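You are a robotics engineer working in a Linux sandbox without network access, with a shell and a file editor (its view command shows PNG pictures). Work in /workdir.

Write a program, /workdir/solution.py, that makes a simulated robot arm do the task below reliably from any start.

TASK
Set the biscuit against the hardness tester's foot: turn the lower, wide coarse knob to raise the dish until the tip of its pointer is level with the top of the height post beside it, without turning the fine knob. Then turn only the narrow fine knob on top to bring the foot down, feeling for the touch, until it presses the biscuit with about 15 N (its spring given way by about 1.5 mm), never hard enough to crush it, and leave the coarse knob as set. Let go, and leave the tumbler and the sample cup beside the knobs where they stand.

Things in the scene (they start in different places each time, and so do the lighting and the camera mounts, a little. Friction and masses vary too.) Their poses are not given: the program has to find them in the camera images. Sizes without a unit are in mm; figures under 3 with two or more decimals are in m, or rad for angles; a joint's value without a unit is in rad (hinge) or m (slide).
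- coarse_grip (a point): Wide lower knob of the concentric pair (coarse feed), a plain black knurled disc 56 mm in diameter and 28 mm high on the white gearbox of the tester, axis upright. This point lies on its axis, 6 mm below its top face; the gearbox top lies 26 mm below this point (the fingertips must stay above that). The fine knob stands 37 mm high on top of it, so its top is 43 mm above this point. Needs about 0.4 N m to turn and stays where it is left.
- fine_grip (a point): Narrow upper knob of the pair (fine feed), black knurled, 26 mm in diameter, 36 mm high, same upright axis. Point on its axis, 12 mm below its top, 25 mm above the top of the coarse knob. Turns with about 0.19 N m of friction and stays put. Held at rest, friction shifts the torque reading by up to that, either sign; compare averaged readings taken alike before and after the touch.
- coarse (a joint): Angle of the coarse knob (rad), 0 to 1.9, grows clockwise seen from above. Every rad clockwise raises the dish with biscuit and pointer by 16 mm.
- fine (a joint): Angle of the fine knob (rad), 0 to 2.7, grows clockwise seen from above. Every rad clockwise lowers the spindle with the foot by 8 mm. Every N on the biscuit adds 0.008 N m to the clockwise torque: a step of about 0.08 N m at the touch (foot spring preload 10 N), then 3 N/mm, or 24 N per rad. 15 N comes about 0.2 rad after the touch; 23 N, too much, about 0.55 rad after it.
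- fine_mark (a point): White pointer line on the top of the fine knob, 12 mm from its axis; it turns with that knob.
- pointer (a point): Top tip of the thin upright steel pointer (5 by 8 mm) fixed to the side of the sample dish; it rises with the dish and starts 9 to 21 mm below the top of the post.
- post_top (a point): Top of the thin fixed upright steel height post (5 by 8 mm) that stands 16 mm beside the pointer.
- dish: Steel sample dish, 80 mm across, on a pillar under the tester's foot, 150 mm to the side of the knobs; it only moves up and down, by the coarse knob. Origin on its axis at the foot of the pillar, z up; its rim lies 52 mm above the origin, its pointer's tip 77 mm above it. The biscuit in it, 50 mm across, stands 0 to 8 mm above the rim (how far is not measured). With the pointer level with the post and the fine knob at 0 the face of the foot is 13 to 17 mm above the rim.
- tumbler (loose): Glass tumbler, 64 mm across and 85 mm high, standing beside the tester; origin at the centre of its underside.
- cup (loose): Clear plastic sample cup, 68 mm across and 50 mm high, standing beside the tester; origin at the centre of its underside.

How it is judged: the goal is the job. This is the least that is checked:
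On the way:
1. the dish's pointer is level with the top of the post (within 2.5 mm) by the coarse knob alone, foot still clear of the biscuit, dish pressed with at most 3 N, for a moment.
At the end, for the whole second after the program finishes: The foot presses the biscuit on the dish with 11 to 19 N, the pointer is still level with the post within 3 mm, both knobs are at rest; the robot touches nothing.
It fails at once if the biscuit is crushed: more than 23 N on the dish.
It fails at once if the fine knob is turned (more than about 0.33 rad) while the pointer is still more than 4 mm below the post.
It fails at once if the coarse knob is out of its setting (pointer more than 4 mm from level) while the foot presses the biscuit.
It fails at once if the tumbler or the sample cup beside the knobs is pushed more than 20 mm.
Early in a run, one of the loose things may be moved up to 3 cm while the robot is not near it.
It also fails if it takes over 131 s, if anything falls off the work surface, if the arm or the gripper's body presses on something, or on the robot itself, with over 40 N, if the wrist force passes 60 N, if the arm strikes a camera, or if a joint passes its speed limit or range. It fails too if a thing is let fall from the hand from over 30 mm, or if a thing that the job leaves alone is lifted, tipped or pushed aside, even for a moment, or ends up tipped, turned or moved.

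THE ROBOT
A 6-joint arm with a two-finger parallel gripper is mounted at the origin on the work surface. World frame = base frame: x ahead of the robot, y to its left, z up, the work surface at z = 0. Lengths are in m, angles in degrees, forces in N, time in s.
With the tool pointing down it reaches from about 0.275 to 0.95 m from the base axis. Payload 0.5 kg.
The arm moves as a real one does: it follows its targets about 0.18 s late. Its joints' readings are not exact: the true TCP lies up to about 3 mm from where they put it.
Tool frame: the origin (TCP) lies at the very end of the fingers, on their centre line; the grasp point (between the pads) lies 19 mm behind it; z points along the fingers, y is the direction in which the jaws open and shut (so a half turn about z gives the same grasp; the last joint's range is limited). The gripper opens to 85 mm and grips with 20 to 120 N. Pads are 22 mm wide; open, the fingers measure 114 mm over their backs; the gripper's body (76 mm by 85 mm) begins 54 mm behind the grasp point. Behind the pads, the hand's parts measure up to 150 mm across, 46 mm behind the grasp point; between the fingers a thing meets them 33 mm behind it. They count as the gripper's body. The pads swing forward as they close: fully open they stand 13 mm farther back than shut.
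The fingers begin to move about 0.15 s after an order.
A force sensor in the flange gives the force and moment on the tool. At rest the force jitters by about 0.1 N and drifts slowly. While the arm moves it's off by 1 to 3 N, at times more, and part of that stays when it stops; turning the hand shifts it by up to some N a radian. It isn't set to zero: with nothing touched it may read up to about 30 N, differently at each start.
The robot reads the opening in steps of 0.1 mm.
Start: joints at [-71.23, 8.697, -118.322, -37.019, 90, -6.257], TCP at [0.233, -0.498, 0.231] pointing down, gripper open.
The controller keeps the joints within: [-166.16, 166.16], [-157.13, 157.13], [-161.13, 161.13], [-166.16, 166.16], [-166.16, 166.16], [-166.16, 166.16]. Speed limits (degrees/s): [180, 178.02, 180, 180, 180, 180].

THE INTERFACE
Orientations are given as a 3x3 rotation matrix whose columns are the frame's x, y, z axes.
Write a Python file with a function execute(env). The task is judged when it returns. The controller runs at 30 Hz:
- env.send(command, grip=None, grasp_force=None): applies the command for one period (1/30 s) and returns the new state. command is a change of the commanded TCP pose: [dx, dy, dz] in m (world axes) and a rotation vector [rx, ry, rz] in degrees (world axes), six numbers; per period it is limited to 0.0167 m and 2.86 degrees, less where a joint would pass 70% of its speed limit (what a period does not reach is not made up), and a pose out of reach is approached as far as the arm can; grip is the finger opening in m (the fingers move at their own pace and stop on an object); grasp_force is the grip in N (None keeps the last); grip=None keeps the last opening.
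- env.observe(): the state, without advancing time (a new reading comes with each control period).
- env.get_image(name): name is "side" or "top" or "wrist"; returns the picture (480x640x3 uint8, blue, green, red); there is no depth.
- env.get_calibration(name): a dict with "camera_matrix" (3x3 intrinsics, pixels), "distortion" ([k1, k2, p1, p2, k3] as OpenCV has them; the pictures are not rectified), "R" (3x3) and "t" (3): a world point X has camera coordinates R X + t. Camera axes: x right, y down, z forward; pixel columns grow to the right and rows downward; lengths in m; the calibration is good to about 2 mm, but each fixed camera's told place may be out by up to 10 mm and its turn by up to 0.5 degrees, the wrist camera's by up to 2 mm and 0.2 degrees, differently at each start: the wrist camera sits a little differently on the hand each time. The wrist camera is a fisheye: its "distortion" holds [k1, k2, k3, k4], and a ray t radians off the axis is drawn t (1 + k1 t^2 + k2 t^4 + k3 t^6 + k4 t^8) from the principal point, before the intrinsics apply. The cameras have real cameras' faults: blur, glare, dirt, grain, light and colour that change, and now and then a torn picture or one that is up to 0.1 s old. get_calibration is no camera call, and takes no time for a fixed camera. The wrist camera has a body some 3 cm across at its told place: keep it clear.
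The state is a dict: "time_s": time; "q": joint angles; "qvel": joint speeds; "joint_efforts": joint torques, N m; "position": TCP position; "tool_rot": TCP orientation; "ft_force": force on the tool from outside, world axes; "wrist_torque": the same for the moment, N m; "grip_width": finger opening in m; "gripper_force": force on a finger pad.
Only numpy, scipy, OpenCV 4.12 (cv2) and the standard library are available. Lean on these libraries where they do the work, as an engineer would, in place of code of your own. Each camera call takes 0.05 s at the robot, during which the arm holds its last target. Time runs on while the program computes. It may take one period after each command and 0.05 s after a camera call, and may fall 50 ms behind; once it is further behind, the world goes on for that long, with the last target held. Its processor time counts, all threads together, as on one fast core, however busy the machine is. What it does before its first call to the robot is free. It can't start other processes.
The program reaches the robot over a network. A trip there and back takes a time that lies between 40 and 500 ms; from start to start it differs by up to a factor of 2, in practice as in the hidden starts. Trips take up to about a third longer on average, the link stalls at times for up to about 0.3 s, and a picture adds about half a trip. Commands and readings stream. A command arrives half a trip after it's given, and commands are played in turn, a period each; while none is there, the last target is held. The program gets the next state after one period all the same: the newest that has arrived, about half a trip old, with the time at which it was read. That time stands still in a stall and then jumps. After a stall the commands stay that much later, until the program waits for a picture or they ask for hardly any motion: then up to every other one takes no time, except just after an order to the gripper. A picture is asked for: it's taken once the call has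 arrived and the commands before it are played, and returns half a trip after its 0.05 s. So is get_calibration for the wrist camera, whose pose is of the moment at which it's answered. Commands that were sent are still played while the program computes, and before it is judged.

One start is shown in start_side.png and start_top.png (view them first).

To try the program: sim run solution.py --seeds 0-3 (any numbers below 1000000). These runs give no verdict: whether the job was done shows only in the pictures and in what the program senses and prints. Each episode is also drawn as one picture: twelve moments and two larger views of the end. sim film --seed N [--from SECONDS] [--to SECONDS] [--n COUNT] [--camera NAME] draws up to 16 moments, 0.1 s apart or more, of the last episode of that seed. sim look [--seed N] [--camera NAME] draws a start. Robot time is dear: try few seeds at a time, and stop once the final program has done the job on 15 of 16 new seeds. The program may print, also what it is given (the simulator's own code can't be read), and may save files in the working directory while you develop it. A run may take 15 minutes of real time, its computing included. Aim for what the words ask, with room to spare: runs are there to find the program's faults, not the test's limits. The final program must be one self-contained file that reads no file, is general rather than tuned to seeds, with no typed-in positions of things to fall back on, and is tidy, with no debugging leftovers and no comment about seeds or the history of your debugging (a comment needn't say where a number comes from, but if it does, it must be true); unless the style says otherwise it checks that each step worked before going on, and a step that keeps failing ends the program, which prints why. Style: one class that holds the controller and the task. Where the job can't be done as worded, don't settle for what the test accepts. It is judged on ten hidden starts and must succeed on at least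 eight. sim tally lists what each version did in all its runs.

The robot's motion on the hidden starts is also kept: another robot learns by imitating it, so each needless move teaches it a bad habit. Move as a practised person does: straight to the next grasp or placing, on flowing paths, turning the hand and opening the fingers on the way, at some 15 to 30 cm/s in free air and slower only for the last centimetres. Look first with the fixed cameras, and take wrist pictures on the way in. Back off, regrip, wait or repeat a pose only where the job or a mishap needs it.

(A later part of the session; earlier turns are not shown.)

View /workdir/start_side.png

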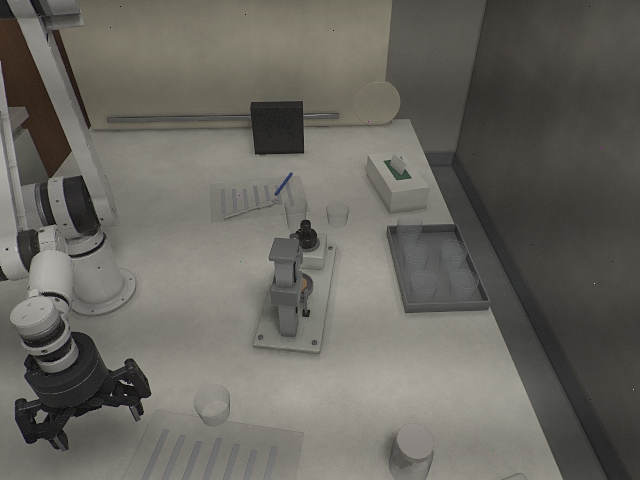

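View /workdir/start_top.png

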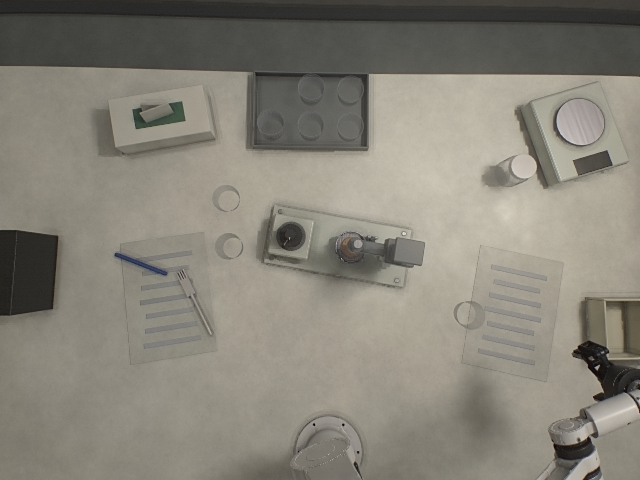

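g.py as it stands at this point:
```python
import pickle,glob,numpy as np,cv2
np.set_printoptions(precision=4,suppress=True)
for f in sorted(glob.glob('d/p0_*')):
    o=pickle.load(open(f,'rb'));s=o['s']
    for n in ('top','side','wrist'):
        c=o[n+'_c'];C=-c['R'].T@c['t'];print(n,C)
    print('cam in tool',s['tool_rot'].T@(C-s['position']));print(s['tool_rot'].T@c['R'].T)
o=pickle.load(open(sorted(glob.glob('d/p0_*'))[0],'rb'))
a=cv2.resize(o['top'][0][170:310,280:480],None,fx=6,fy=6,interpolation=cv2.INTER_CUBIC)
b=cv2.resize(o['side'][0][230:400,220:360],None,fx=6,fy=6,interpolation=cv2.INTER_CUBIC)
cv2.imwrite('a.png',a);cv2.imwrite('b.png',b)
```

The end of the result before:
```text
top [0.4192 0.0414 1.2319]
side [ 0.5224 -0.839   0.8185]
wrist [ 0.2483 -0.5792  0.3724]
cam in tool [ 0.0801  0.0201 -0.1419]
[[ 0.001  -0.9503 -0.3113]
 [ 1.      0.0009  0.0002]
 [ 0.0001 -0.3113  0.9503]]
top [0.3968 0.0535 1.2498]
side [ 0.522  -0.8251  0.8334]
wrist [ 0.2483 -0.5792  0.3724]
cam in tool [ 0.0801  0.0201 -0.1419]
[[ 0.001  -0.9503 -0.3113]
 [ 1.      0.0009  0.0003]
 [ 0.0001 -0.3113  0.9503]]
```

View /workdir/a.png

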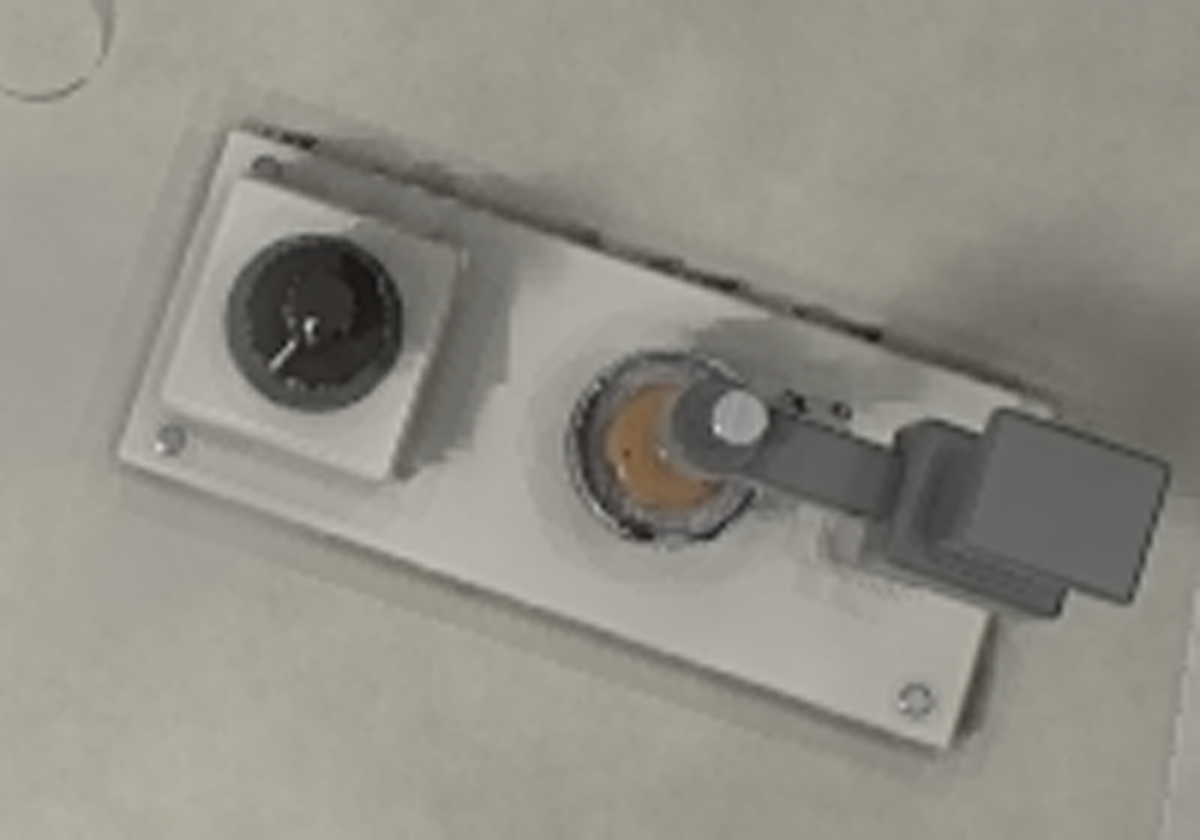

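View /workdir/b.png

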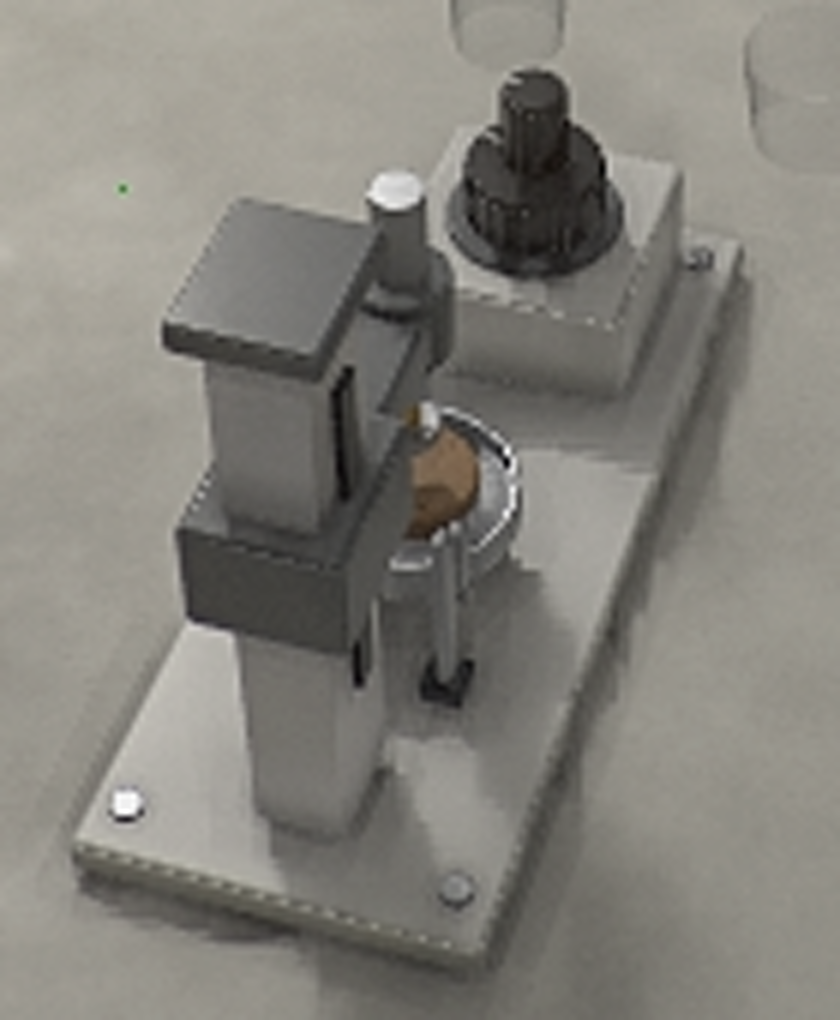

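```bash
cd /workdir; cat > g.py <<'E'
import pickle,glob,numpy as np,cv2
np.set_printoptions(precision=4,suppress=True)
o=pickle.load(open(sorted(glob.glob('d/p0_*'))[0],'rb'))
def ray(n,p,off):
    c=o[n+'_c'];p=np.array(off)+(np.array(p)+.5)/6-.5
    u=cv2.undistortPoints(p.reshape(1,1,2),c['camera_matrix'],c['distortion']).ravel()
    d=c['R'].T@np.r_[u,1];return -c['R'].T@c['t'],d/np.linalg.norm(d)
P={'cap1':((997,410),(380,228)),'cap2':((1170,462),(320,355)),'cap3':((1130,603),(163,325)),'spindle':((740,417),(396,190)),'fine':((325,290),(535,90)),'skirt':((315,322),(535,212)),
'gb1':((462,255),(618,325)),'gb2':((243,178),(680,168)),'b1':((915,700),(125,803)),'b2':((265,165),(698,260)),'c1':((945,748),(75,848)),'c2':((232,130),(742,245)),'post':((840,410),(450,535)),'bis':((665,447),(420,480))}
X={}
for k,(a,b) in P.items():
    A=np.zeros((3,3));B=np.zeros(3);rs=[ray('top',a,(280,170)),ray('side',b,(220,230))]
    for C,d in rs: M=np.eye(3)-np.outer(d,d);A+=M;B+=M@C
    x=np.linalg.solve(A,B);X[k]=x;print(k,x,np.linalg.norm(np.cross(x-rs[0][0],rs[0][1])))
u=X['spindle']-X['fine'];u[2]=0;print(np.linalg.norm(u));u/=np.linalg.norm(u);v=np.cross([0,0,1],u)
for k,x in X.items(): print(k,np.array([(x-X['fine'])@u,(x-X['fine'])@v,x[2]])*1000)
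E
python3 g.py
```

```text
cap1 [ 0.4933 -0.2273  0.2556] 0.004051202873684594
cap2 [ 0.4763 -0.2816  0.2576] 0.003458607686111027
cap3 [ 0.4308 -0.2664  0.2567] 0.003223476740425747
spindle [ 0.4955 -0.1528  0.2039] 0.004133807943654821
fine [ 0.5481 -0.0122  0.1282] 0.006907183904359244
skirt [ 0.5453 -0.011   0.0625] 0.004930577466996948
gb1 [ 0.5741 -0.0711  0.0561] 0.0035688783880913778
gb2 [0.6056 0.0173 0.0584] 0.004204333995087395
b1 [ 0.3945 -0.2543  0.016 ] 0.004460464453019003
b2 [0.6156 0.0069 0.0159] 0.006571227892745001
c1 [ 0.3765 -0.2668  0.009 ] 0.00316849958914197
c2 [0.6337 0.0207 0.0102] 0.004580135401246929
post [ 0.5077 -0.211   0.0977] 0.00266242087269936
bis [ 0.4963 -0.15    0.0585] 0.0028876819585499157
0.150104641321556
cap1 [220.6117  24.0829 255.6306]
cap2 [277.4396  27.2542 257.5859]
cap3 [279.1298 -20.7124 256.6753]
spindle [150.1046   0.     203.9099]
fine [  0.       0.     128.2179]
skirt [-0.1288 -3.0815 62.4779]
gb1 [46.0368 44.9926 56.0673]
gb2 [-47.78    43.4779  58.3578]
b1 [280.5489 -58.97    15.9779]
b2 [-41.5964  56.426   15.8861]
c1 [298.6337 -71.4714   8.9551]
c2 [-60.8534  68.5686  10.2407]
post [200.3097  31.8551  97.6865]
bis [147.1435  -0.2118  58.4826]
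```

```bash
cd /workdir; cat > lib.py <<'E'
import numpy as np, cv2, pickle, os
from scipy.spatial.transform import Rotation as Rot
def down(yaw):
    c,s=np.cos(yaw),np.sin(yaw)
    return np.array([[c,s,0],[s,-c,0],[0,0,-1.]])
def plan_view(img,c,z,res=0.002,x=(0.3,0.85),y=(-0.45,0.4)):
    X,Y=np.meshgrid(np.arange(*x,res),np.arange(*y,res),indexing='ij')
    P=np.stack([X,Y,np.full_like(X,z)],-1).reshape(-1,3)@c['R'].T+c['t']
    n=P[:,:2]/P[:,2:];r2=(n**2).sum(1,keepdims=True);k=c['distortion']
    n=n*(1+k[0]*r2+k[1]*r2**2+k[4]*r2**3);K=c['camera_matrix']
    m=(n*[K[0,0],K[1,1]]+K[:2,2]).reshape(*X.shape,2).astype(np.float32)
    return cv2.remap(img,m,None,cv2.INTER_LINEAR),X,Y
def find(img,c):
    v,X,Y=plan_view(img,c,0.062)
    g=v.astype(np.float32).mean(2)
    r=np.hypot(*np.mgrid[-23:24,-23:24])*2
    t=(r>35).astype(np.float32)
    s=cv2.matchTemplate(np.pad(g,23,mode='edge'),t,cv2.TM_CCOEFF_NORMED)
    i=np.unravel_index(s.argmax(),s.shape);k=np.array([X[i],Y[i]])
    f=v.astype(np.float32);o=cv2.GaussianBlur((f[...,2]-f[...,0])/(f.sum(2)+30),(0,0),4)
    o[abs(np.hypot(X-k[0],Y-k[1])-0.145)>0.015]=-1
    j=np.unravel_index(o.argmax(),o.shape);b=np.array([X[j],Y[j]])
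    return k,np.arctan2(*(b-k)[::-1]),s.max()
class Arm:
    def __init__(s,env):
        s.env=env;s.s=env.observe();s.p=s.s['position'].copy();s.R=s.s['tool_rot'].copy();s.log=[];s.shots=[]
        s.R=down(np.arctan2(s.R[1,0],s.R[0,0]))
    def to(s,p,R,**k):
        s.s=s.env.send(np.r_[p-s.p,Rot.from_matrix(R@s.R.T).as_rotvec(degrees=True)],**k);s.p=p.copy();s.R=R
        s.log.append(dict(s.s,cp=s.p,cR=s.R))
    def move(s,p,R,v=0.25,w=1.0,**k):
        p=np.array(p,float);p0,R0=s.p,s.R;rv=Rot.from_matrix(R@R0.T).as_rotvec()
        n=int(30*max(0.4,1.5*np.linalg.norm(p-p0)/v,1.5*np.linalg.norm(rv)/w))
        for i in range(1,n+1):
            a=i/n;a=a*a*(3-2*a);s.to(p0+a*(p-p0),Rot.from_rotvec(a*rv).as_matrix()@R0,**k)
    def hold(s,t,**k):
        for i in range(int(t*30)): s.to(s.p,s.R,**k)
    def shot(s,tag,n=1):
        s.hold(0.5);im=[s.env.get_image('wrist') for i in range(n)]
        s.shots.append(dict(tag=tag,im=im,s=s.env.observe(),c=s.env.get_calibration('wrist')))
E
cat lib.py > probe1.py; cat >> probe1.py <<'E'
def execute(env):
    a=Arm(env);top=env.get_image('top');c=env.get_calibration('top')
    k,yaw,sc=find(top,c);print(k,np.degrees(yaw),sc)
    u=np.array([np.cos(yaw),np.sin(yaw),0]);v=np.cross([0,0,1],u)
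    def W(uu,vv,z): return np.r_[k,0]+u*uu/1e3+v*vv/1e3+[0,0,z/1e3]
    def go(uu,vv,z,th,shot=True):
        a.move(W(uu,vv,z),down(yaw+np.radians(th)))
        if shot: a.shot((uu,vv,z,th))
    go(190,-190,150,60,False)
    go(190,-180,40,90)
    go(110,-140,40,30)
    go(60,-140,170,30)
    go(0,0,170,30)
    go(0,0,170,90)
    go(0,0,105,90)
    go(0,0,105,60)
    go(0,0,105,30)
    go(0,0,105,0)
    go(0,0,170,0,False)
    go(60,90,150,30,False)
    go(60,90,90,30)
    go(110,130,80,0)
    go(170,170,80,-45)
    pickle.dump(dict(top=top,c=c,k=k,yaw=yaw,shots=a.shots,log=a.log),open('/workdir/d/p1_%d.pkl'%os.getpid(),'wb'))
E
python3 - <<'E'
from lib import *
import glob
o=pickle.load(open(sorted(glob.glob('d/p0_*'))[0],'rb'))
for i in range(8,20):
    k,y,s=find(cv2.imread(f'pics/look_{i}.png'),o['top_c']);print(k,np.degrees(y),s)
E
sim run probe1.py --seeds 0; ls d pics
```

```text
[ 0.55  -0.012] -113.19859051364821 0.8588518
[0.534 0.102] -76.37300514010846 0.85417384
[ 0.512 -0.004] -110.85445803957838 0.8892389
[ 0.51  -0.044] -90.0 0.87266994
[0.57  0.014] -112.87366519062671 0.9070446
[0.574 0.082] -104.62087398863166 0.8812428
[0.532 0.002] -98.61564818416412 0.8900966
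[0.548 0.076] -108.43494882292201 0.8733885
[0.524 0.124] -84.95754893082909 0.84423226
[ 0.57  -0.014] -80.53767779197439 0.8807354
[ 0.6  -0.02] -109.76716867679166 0.86879843
[0.496 0.008] -112.75097634278764 0.9372901
seed 0: ran (32.63 s)
  peaks (forces smoothed over 0.04 s; joint_speed as a share of its limit): {'wrist_N': 1.28, 'joint_speed': 0.38}
  printed:
    [ 0.55  -0.012] -113.19859051364821 0.85877484
seed 0 drawn, picture: /workdir/pics/film_3_0.png
1 run
d:
p0_0_1324.pkl
p0_1_1325.pkl
p1_2711.pkl

pics:
film_3_0.png
look_1.png
look_10.png
look_11.png
look_12.png
look_13.png
look_14.png
look_15.png
look_16.png
look_17.png
look_18.png
look_19.png
look_2.png
look_3.png
look_4.png
look_5.png
look_6.png
look_7.png
look_8.png
look_9.png
```

```bash
cd /workdir; cat > vis.py <<'E'
import pickle,glob,numpy as np,cv2
np.set_printoptions(precision=4,suppress=True,linewidth=160)
def proj(c,P):
    P=np.asarray(P,float);Q=P@c['R'].T+c['t'];r=np.hypot(Q[...,0],Q[...,1]);t=np.arctan2(r,Q[...,2]);k=c['distortion']
    d=t*(1+k[0]*t**2+k[1]*t**4)/np.maximum(r,1e-9);K=c['camera_matrix']
    return np.stack([Q[...,0]*d*K[0,0]+K[0,2],Q[...,1]*d*K[1,1]+K[1,2]],-1)
def cen(c): return -c['R'].T@c['t']
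def basis(c,T):
    C=cen(c);z=T-C;D=np.linalg.norm(z);z=z/D;x=np.cross(z,[0,0,1.]);x/=np.linalg.norm(x);return x,np.cross(z,x)
def look(img,c,T,half=0.06,n=480):
    x,y=basis(c,T)
    a=(np.arange(n)+.5-n/2)*2*half/n;P=T+a[None,:,None]*x+a[:,None,None]*y
    return cv2.remap(img,proj(c,P).astype(np.float32),None,cv2.INTER_CUBIC)
def grid(ims,w):
    ims=list(ims)
    while len(ims)%w: ims.append(ims[0]*0)
    return np.vstack([np.hstack(ims[i:i+w]) for i in range(0,len(ims),w)])
def lab(im,t):
    im=im.copy();cv2.putText(im,str(t),(5,18),0,.55,(0,0,255),2);return im
E
python3 - <<'E'
from vis import *
o=pickle.load(open(glob.glob('d/p1_*')[0],'rb'))
yaw=o['yaw'];u=np.array([np.cos(yaw),np.sin(yaw),0]);v=np.cross([0,0,1],u)
T=np.r_[o['k'],0.085]+u*.185+v*.03
cv2.imwrite('a.png',grid([lab(s['im'][0],s['tag']) for s in o['shots']],3))
cv2.imwrite('b.png',grid([lab(look(s['im'][0],s['c'],T),s['tag']) for s in o['shots']],4))
E
```

View /workdir/a.png

View /workdir/b.png

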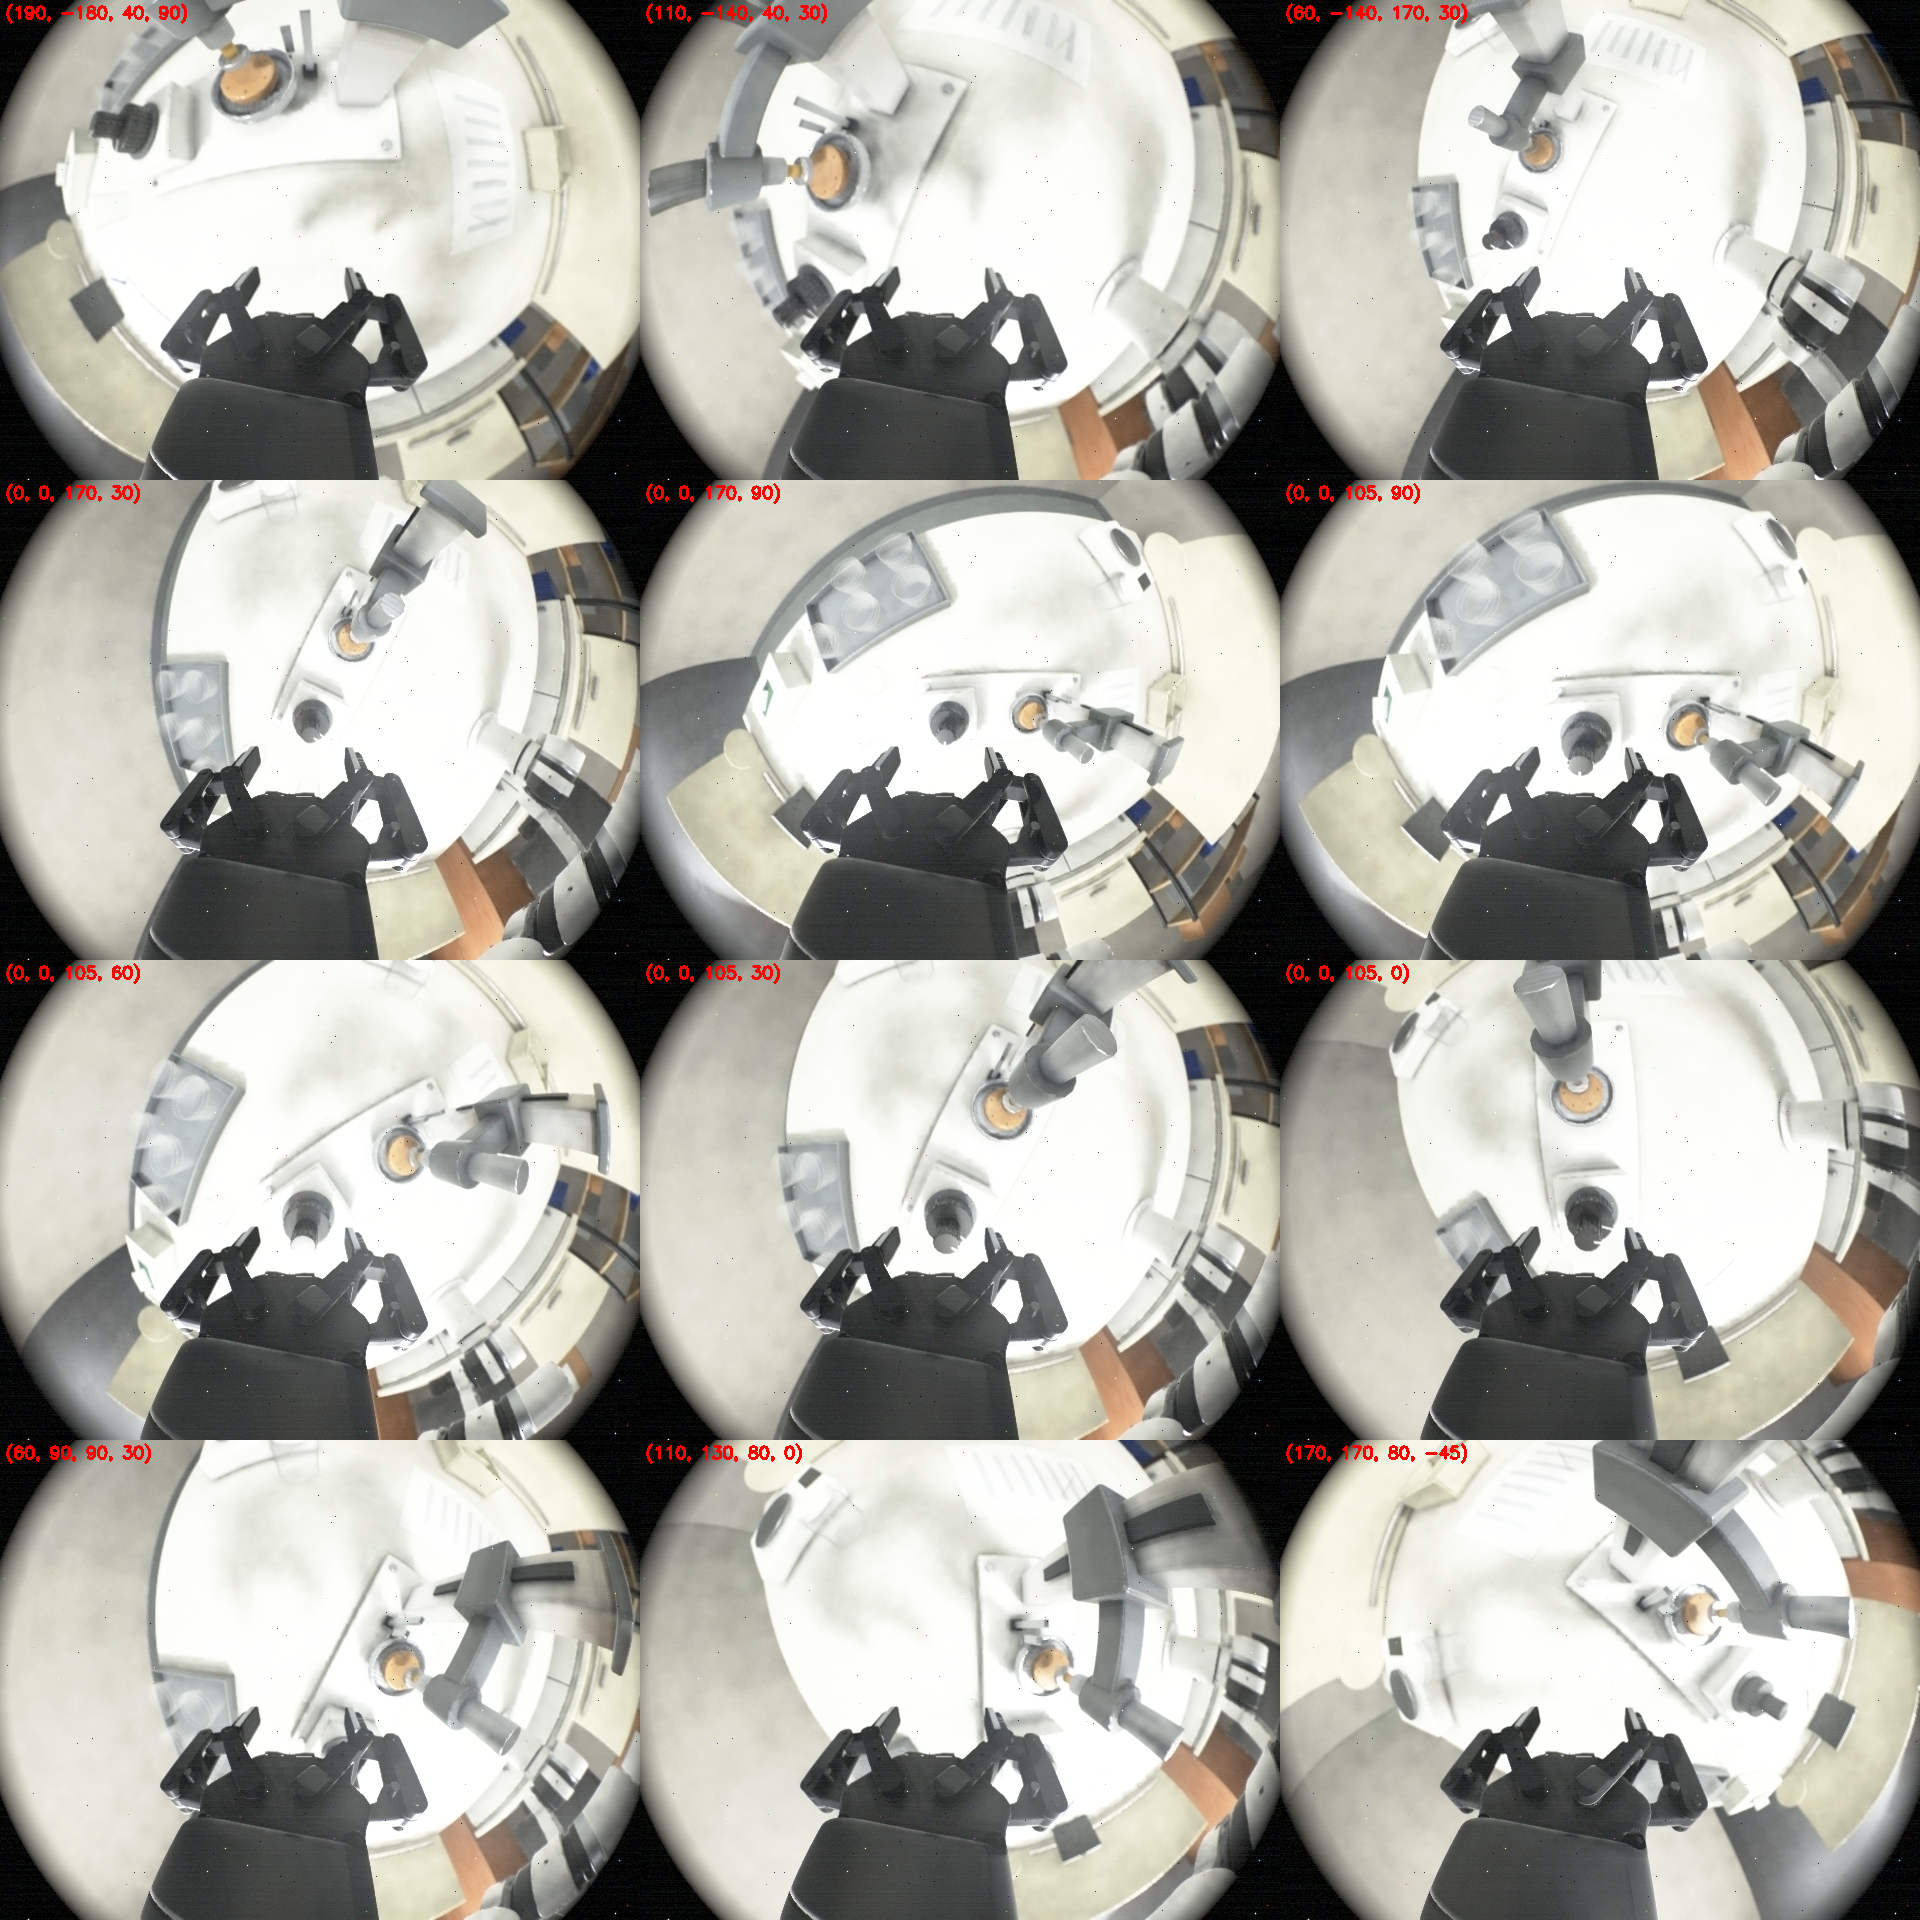

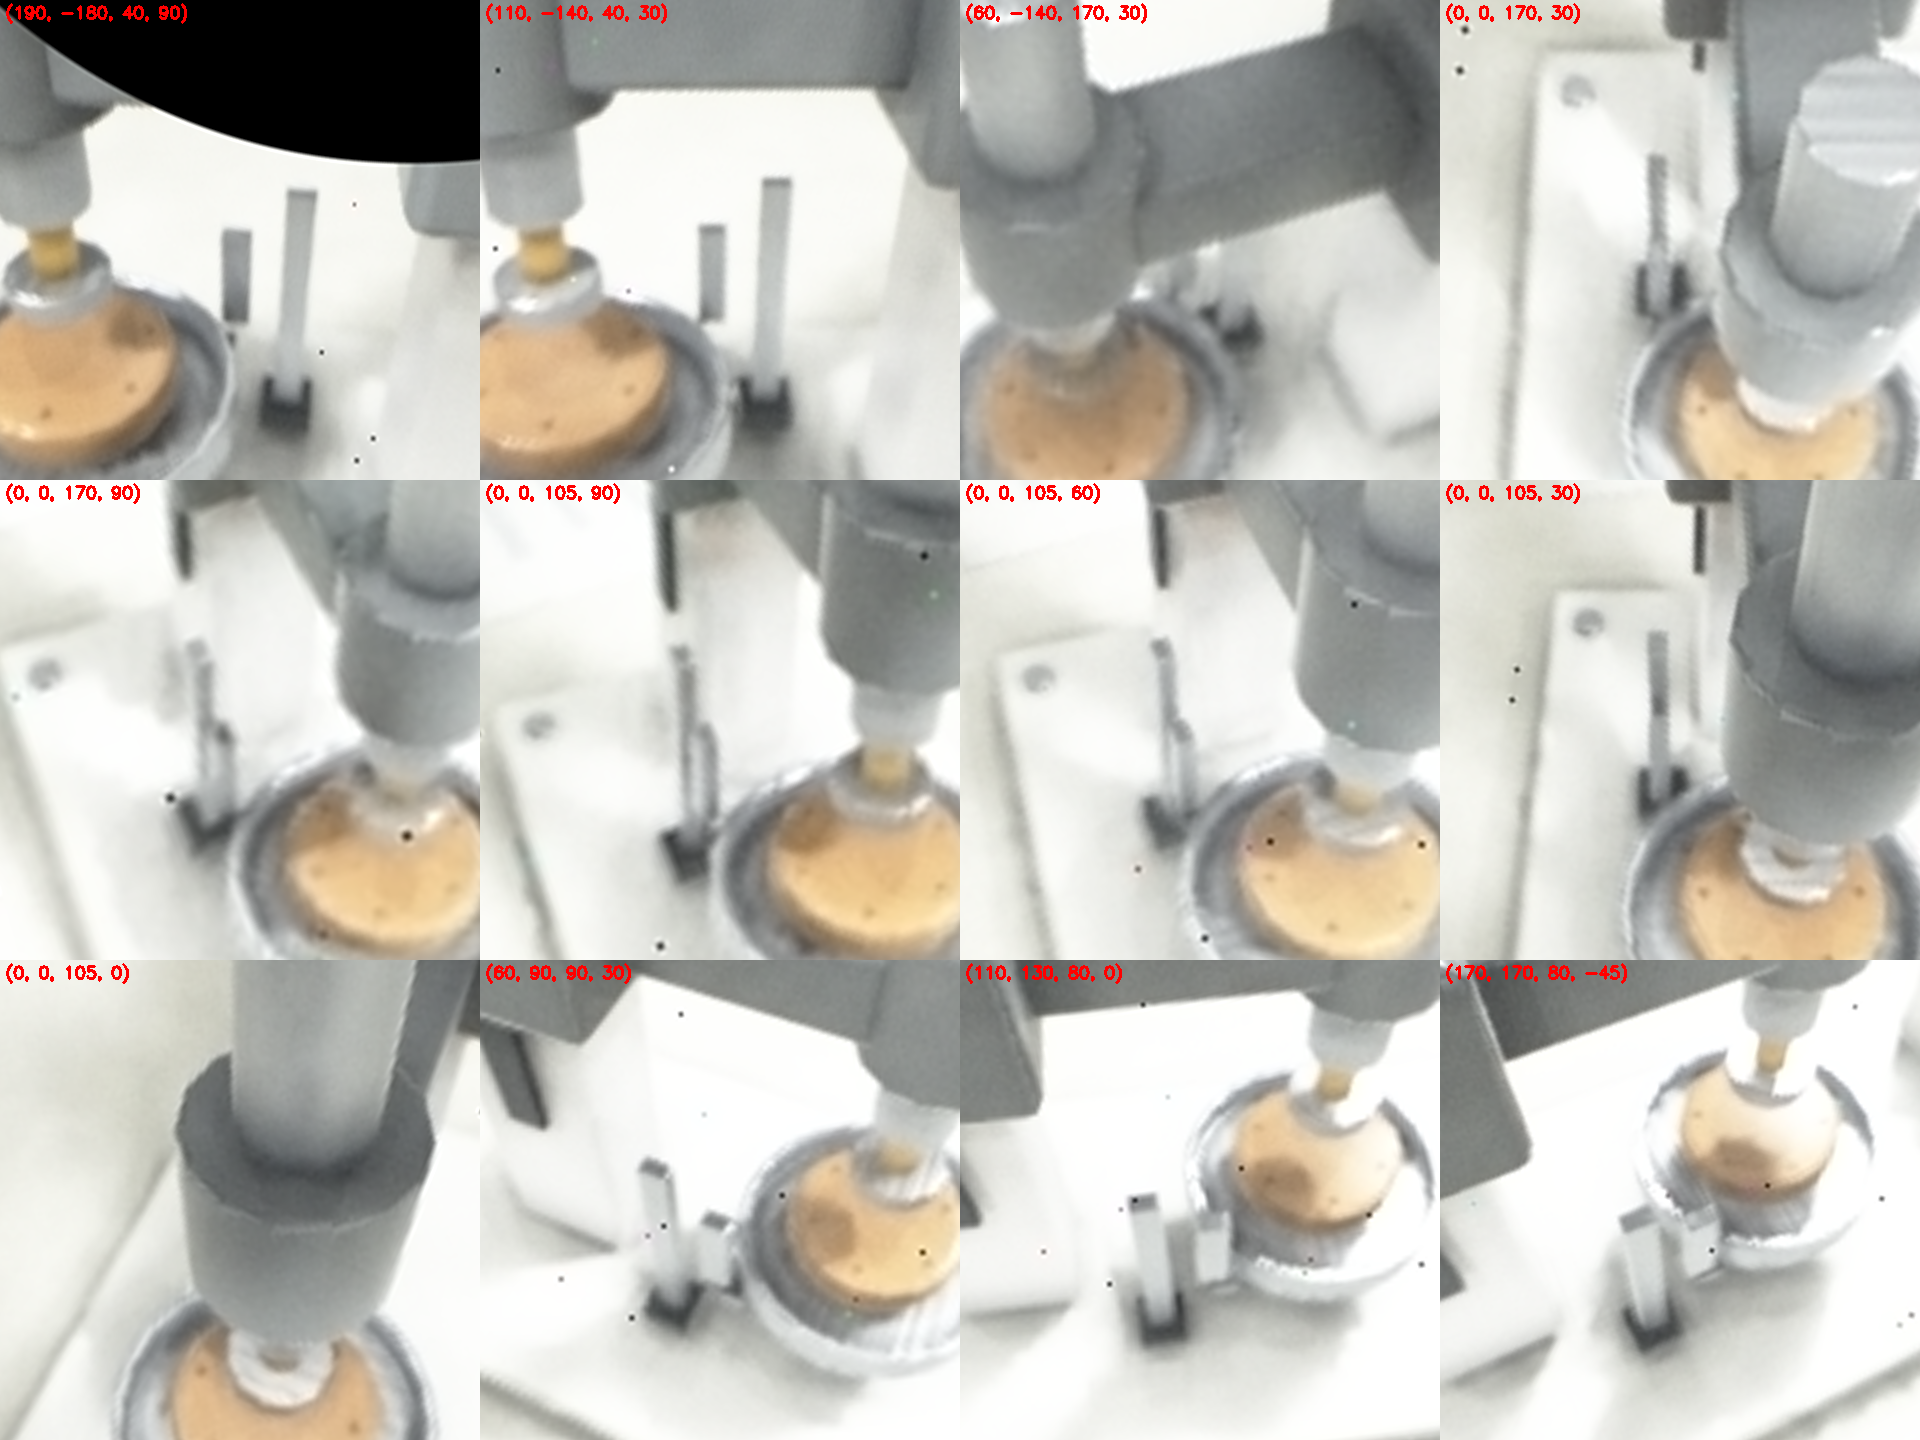

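```bash
cd /workdir; python3 - <<'E'
from vis import *
o=pickle.load(open(glob.glob('d/p1_*')[0],'rb'))
yaw=o['yaw'];u=np.array([np.cos(yaw),np.sin(yaw),0]);v=np.cross([0,0,1],u)
T=np.r_[o['k'],0.09]
S=o['shots']
cv2.imwrite('a.png',grid([lab(look(s['im'][0],s['c'],T,0.06),s['tag']) for s in S],4))
T=np.r_[o['k'],0.085]+u*.185+v*.03
def tri(obs,T,half=.06,n=480):
    A=np.zeros((3,3));B=np.zeros(3);rs=[]
    for i,(px,py) in obs.items():
        c=S[i]['c'];x,y=basis(c,T);px-=480*(i%4);py-=480*(i//4)
        P=T+((px+.5-n/2)*x+(py+.5-n/2)*y)*2*half/n;C=cen(c);d=P-C;d/=np.linalg.norm(d);M=np.eye(3)-np.outer(d,d);A+=M;B+=M@C;rs.append((M,C))
    X=np.linalg.solve(A,B);return X,np.array([np.linalg.norm(M@(X-C))*1e3 for M,C in rs])
for nm,ob in dict(post={0:(302,193),1:(777,182),5:(682,652),6:(1162,646),7:(1658,638),9:(653,1166),10:(1142,1201),11:(1636,1219)},
 ptr={0:(237,233),1:(712,229),5:(706,730),6:(1181,726),9:(714,1220),10:(1211,1216),11:(1701,1216)},
 bolt={3:(1577,91),4:(45,675),5:(539,725),6:(1039,679),7:(1588,622)}).items():
    X,r=tri(ob,T);print(nm,X,r)
for s in S: print(s['s']['position'],s['s']['q'],s['s']['ft_force'],s['s']['wrist_torque'])
E
```

View /workdir/a.png

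```text
post [ 0.505  -0.2093  0.0976] [0.9507 0.4607 0.8829 0.7105 1.0662 0.2801 0.7117 1.1685]
ptr [ 0.5101 -0.1939  0.0845] [1.1705 0.2813 0.8493 1.1406 0.8074 0.5761 1.6209]
bolt [ 0.5085 -0.2896  0.0161] [0.5    0.5088 0.9134 0.3715 0.5013]
[ 0.3097 -0.1161  0.0411] [ -30.9981   22.1926 -156.8971  -89.1383   90.0002   -7.7764] [-2.3861  3.5694 -7.4431] [0.0644 0.1298 0.0423]
[ 0.3782 -0.0585  0.0407] [ -17.8087   23.3726 -149.4737  -82.8624   90.0008   65.3877] [ 4.3312  3.4438 -7.3698] [ 0.1403 -0.076   0.0398]
[ 0.3977 -0.0125  0.1702] [ -10.473    -3.3768 -142.9444  -49.5072   90.0002   72.7367] [ 4.0478  3.0776 -7.5681] [ 0.1182 -0.0708  0.0353]
[ 0.55   -0.0125  0.1709] [  -7.5585   14.826  -121.7701  -46.6141   90.0004   75.6425] [ 4.6568  3.7371 -7.5156] [ 0.1453 -0.0767  0.0397]
[ 0.5502 -0.0125  0.1707] [  -7.556    14.8617 -121.748   -46.6098   90.0004   15.6469] [-2.7147  3.1636 -7.3256] [0.0631 0.135  0.0396]
[ 0.5505 -0.0125  0.1062] [  -7.5563   22.7986 -123.9991  -56.8527   90.0003   15.643 ] [-2.7815  4.2164 -7.2252] [0.0845 0.1521 0.0434]
[ 0.5502 -0.0125  0.1057] [  -7.5561   22.8422 -124.0261  -56.8691   90.0001   45.6351] [ 1.0429  4.3174 -7.0327] [0.1316 0.0249 0.0389]
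[ 0.5502 -0.0125  0.1057] [  -7.5559   22.842  -124.026   -56.8686   90.0007   75.6428] [ 4.6768  3.8043 -7.0727] [ 0.1483 -0.0835  0.0425]
[ 0.5502 -0.0125  0.1057] [  -7.5567   22.8421 -124.0263  -56.8684   90.0006  105.6236] [ 6.8038  1.1982 -6.5938] [ 0.082  -0.1749  0.0529]
[ 0.6098 -0.1031  0.0917] [ -15.1632   30.384  -113.6376  -54.1191   90.0006   68.028 ] [ 4.413   3.5011 -6.5971] [ 0.1392 -0.0807  0.0439]
[ 0.6261 -0.1645  0.0807] [ -20.036    34.065  -108.9756  -53.0522   90.0002   93.1161] [ 6.5998  1.8178 -7.44  ] [ 0.1021 -0.1668  0.0455]
[ 0.6395 -0.2357  0.0808] [ -25.2767   36.9707 -103.1623  -50.1387   90.0002  132.9162] [ 7.9775 -3.7148 -7.0186] [-0.0462 -0.2641  0.0806]
```

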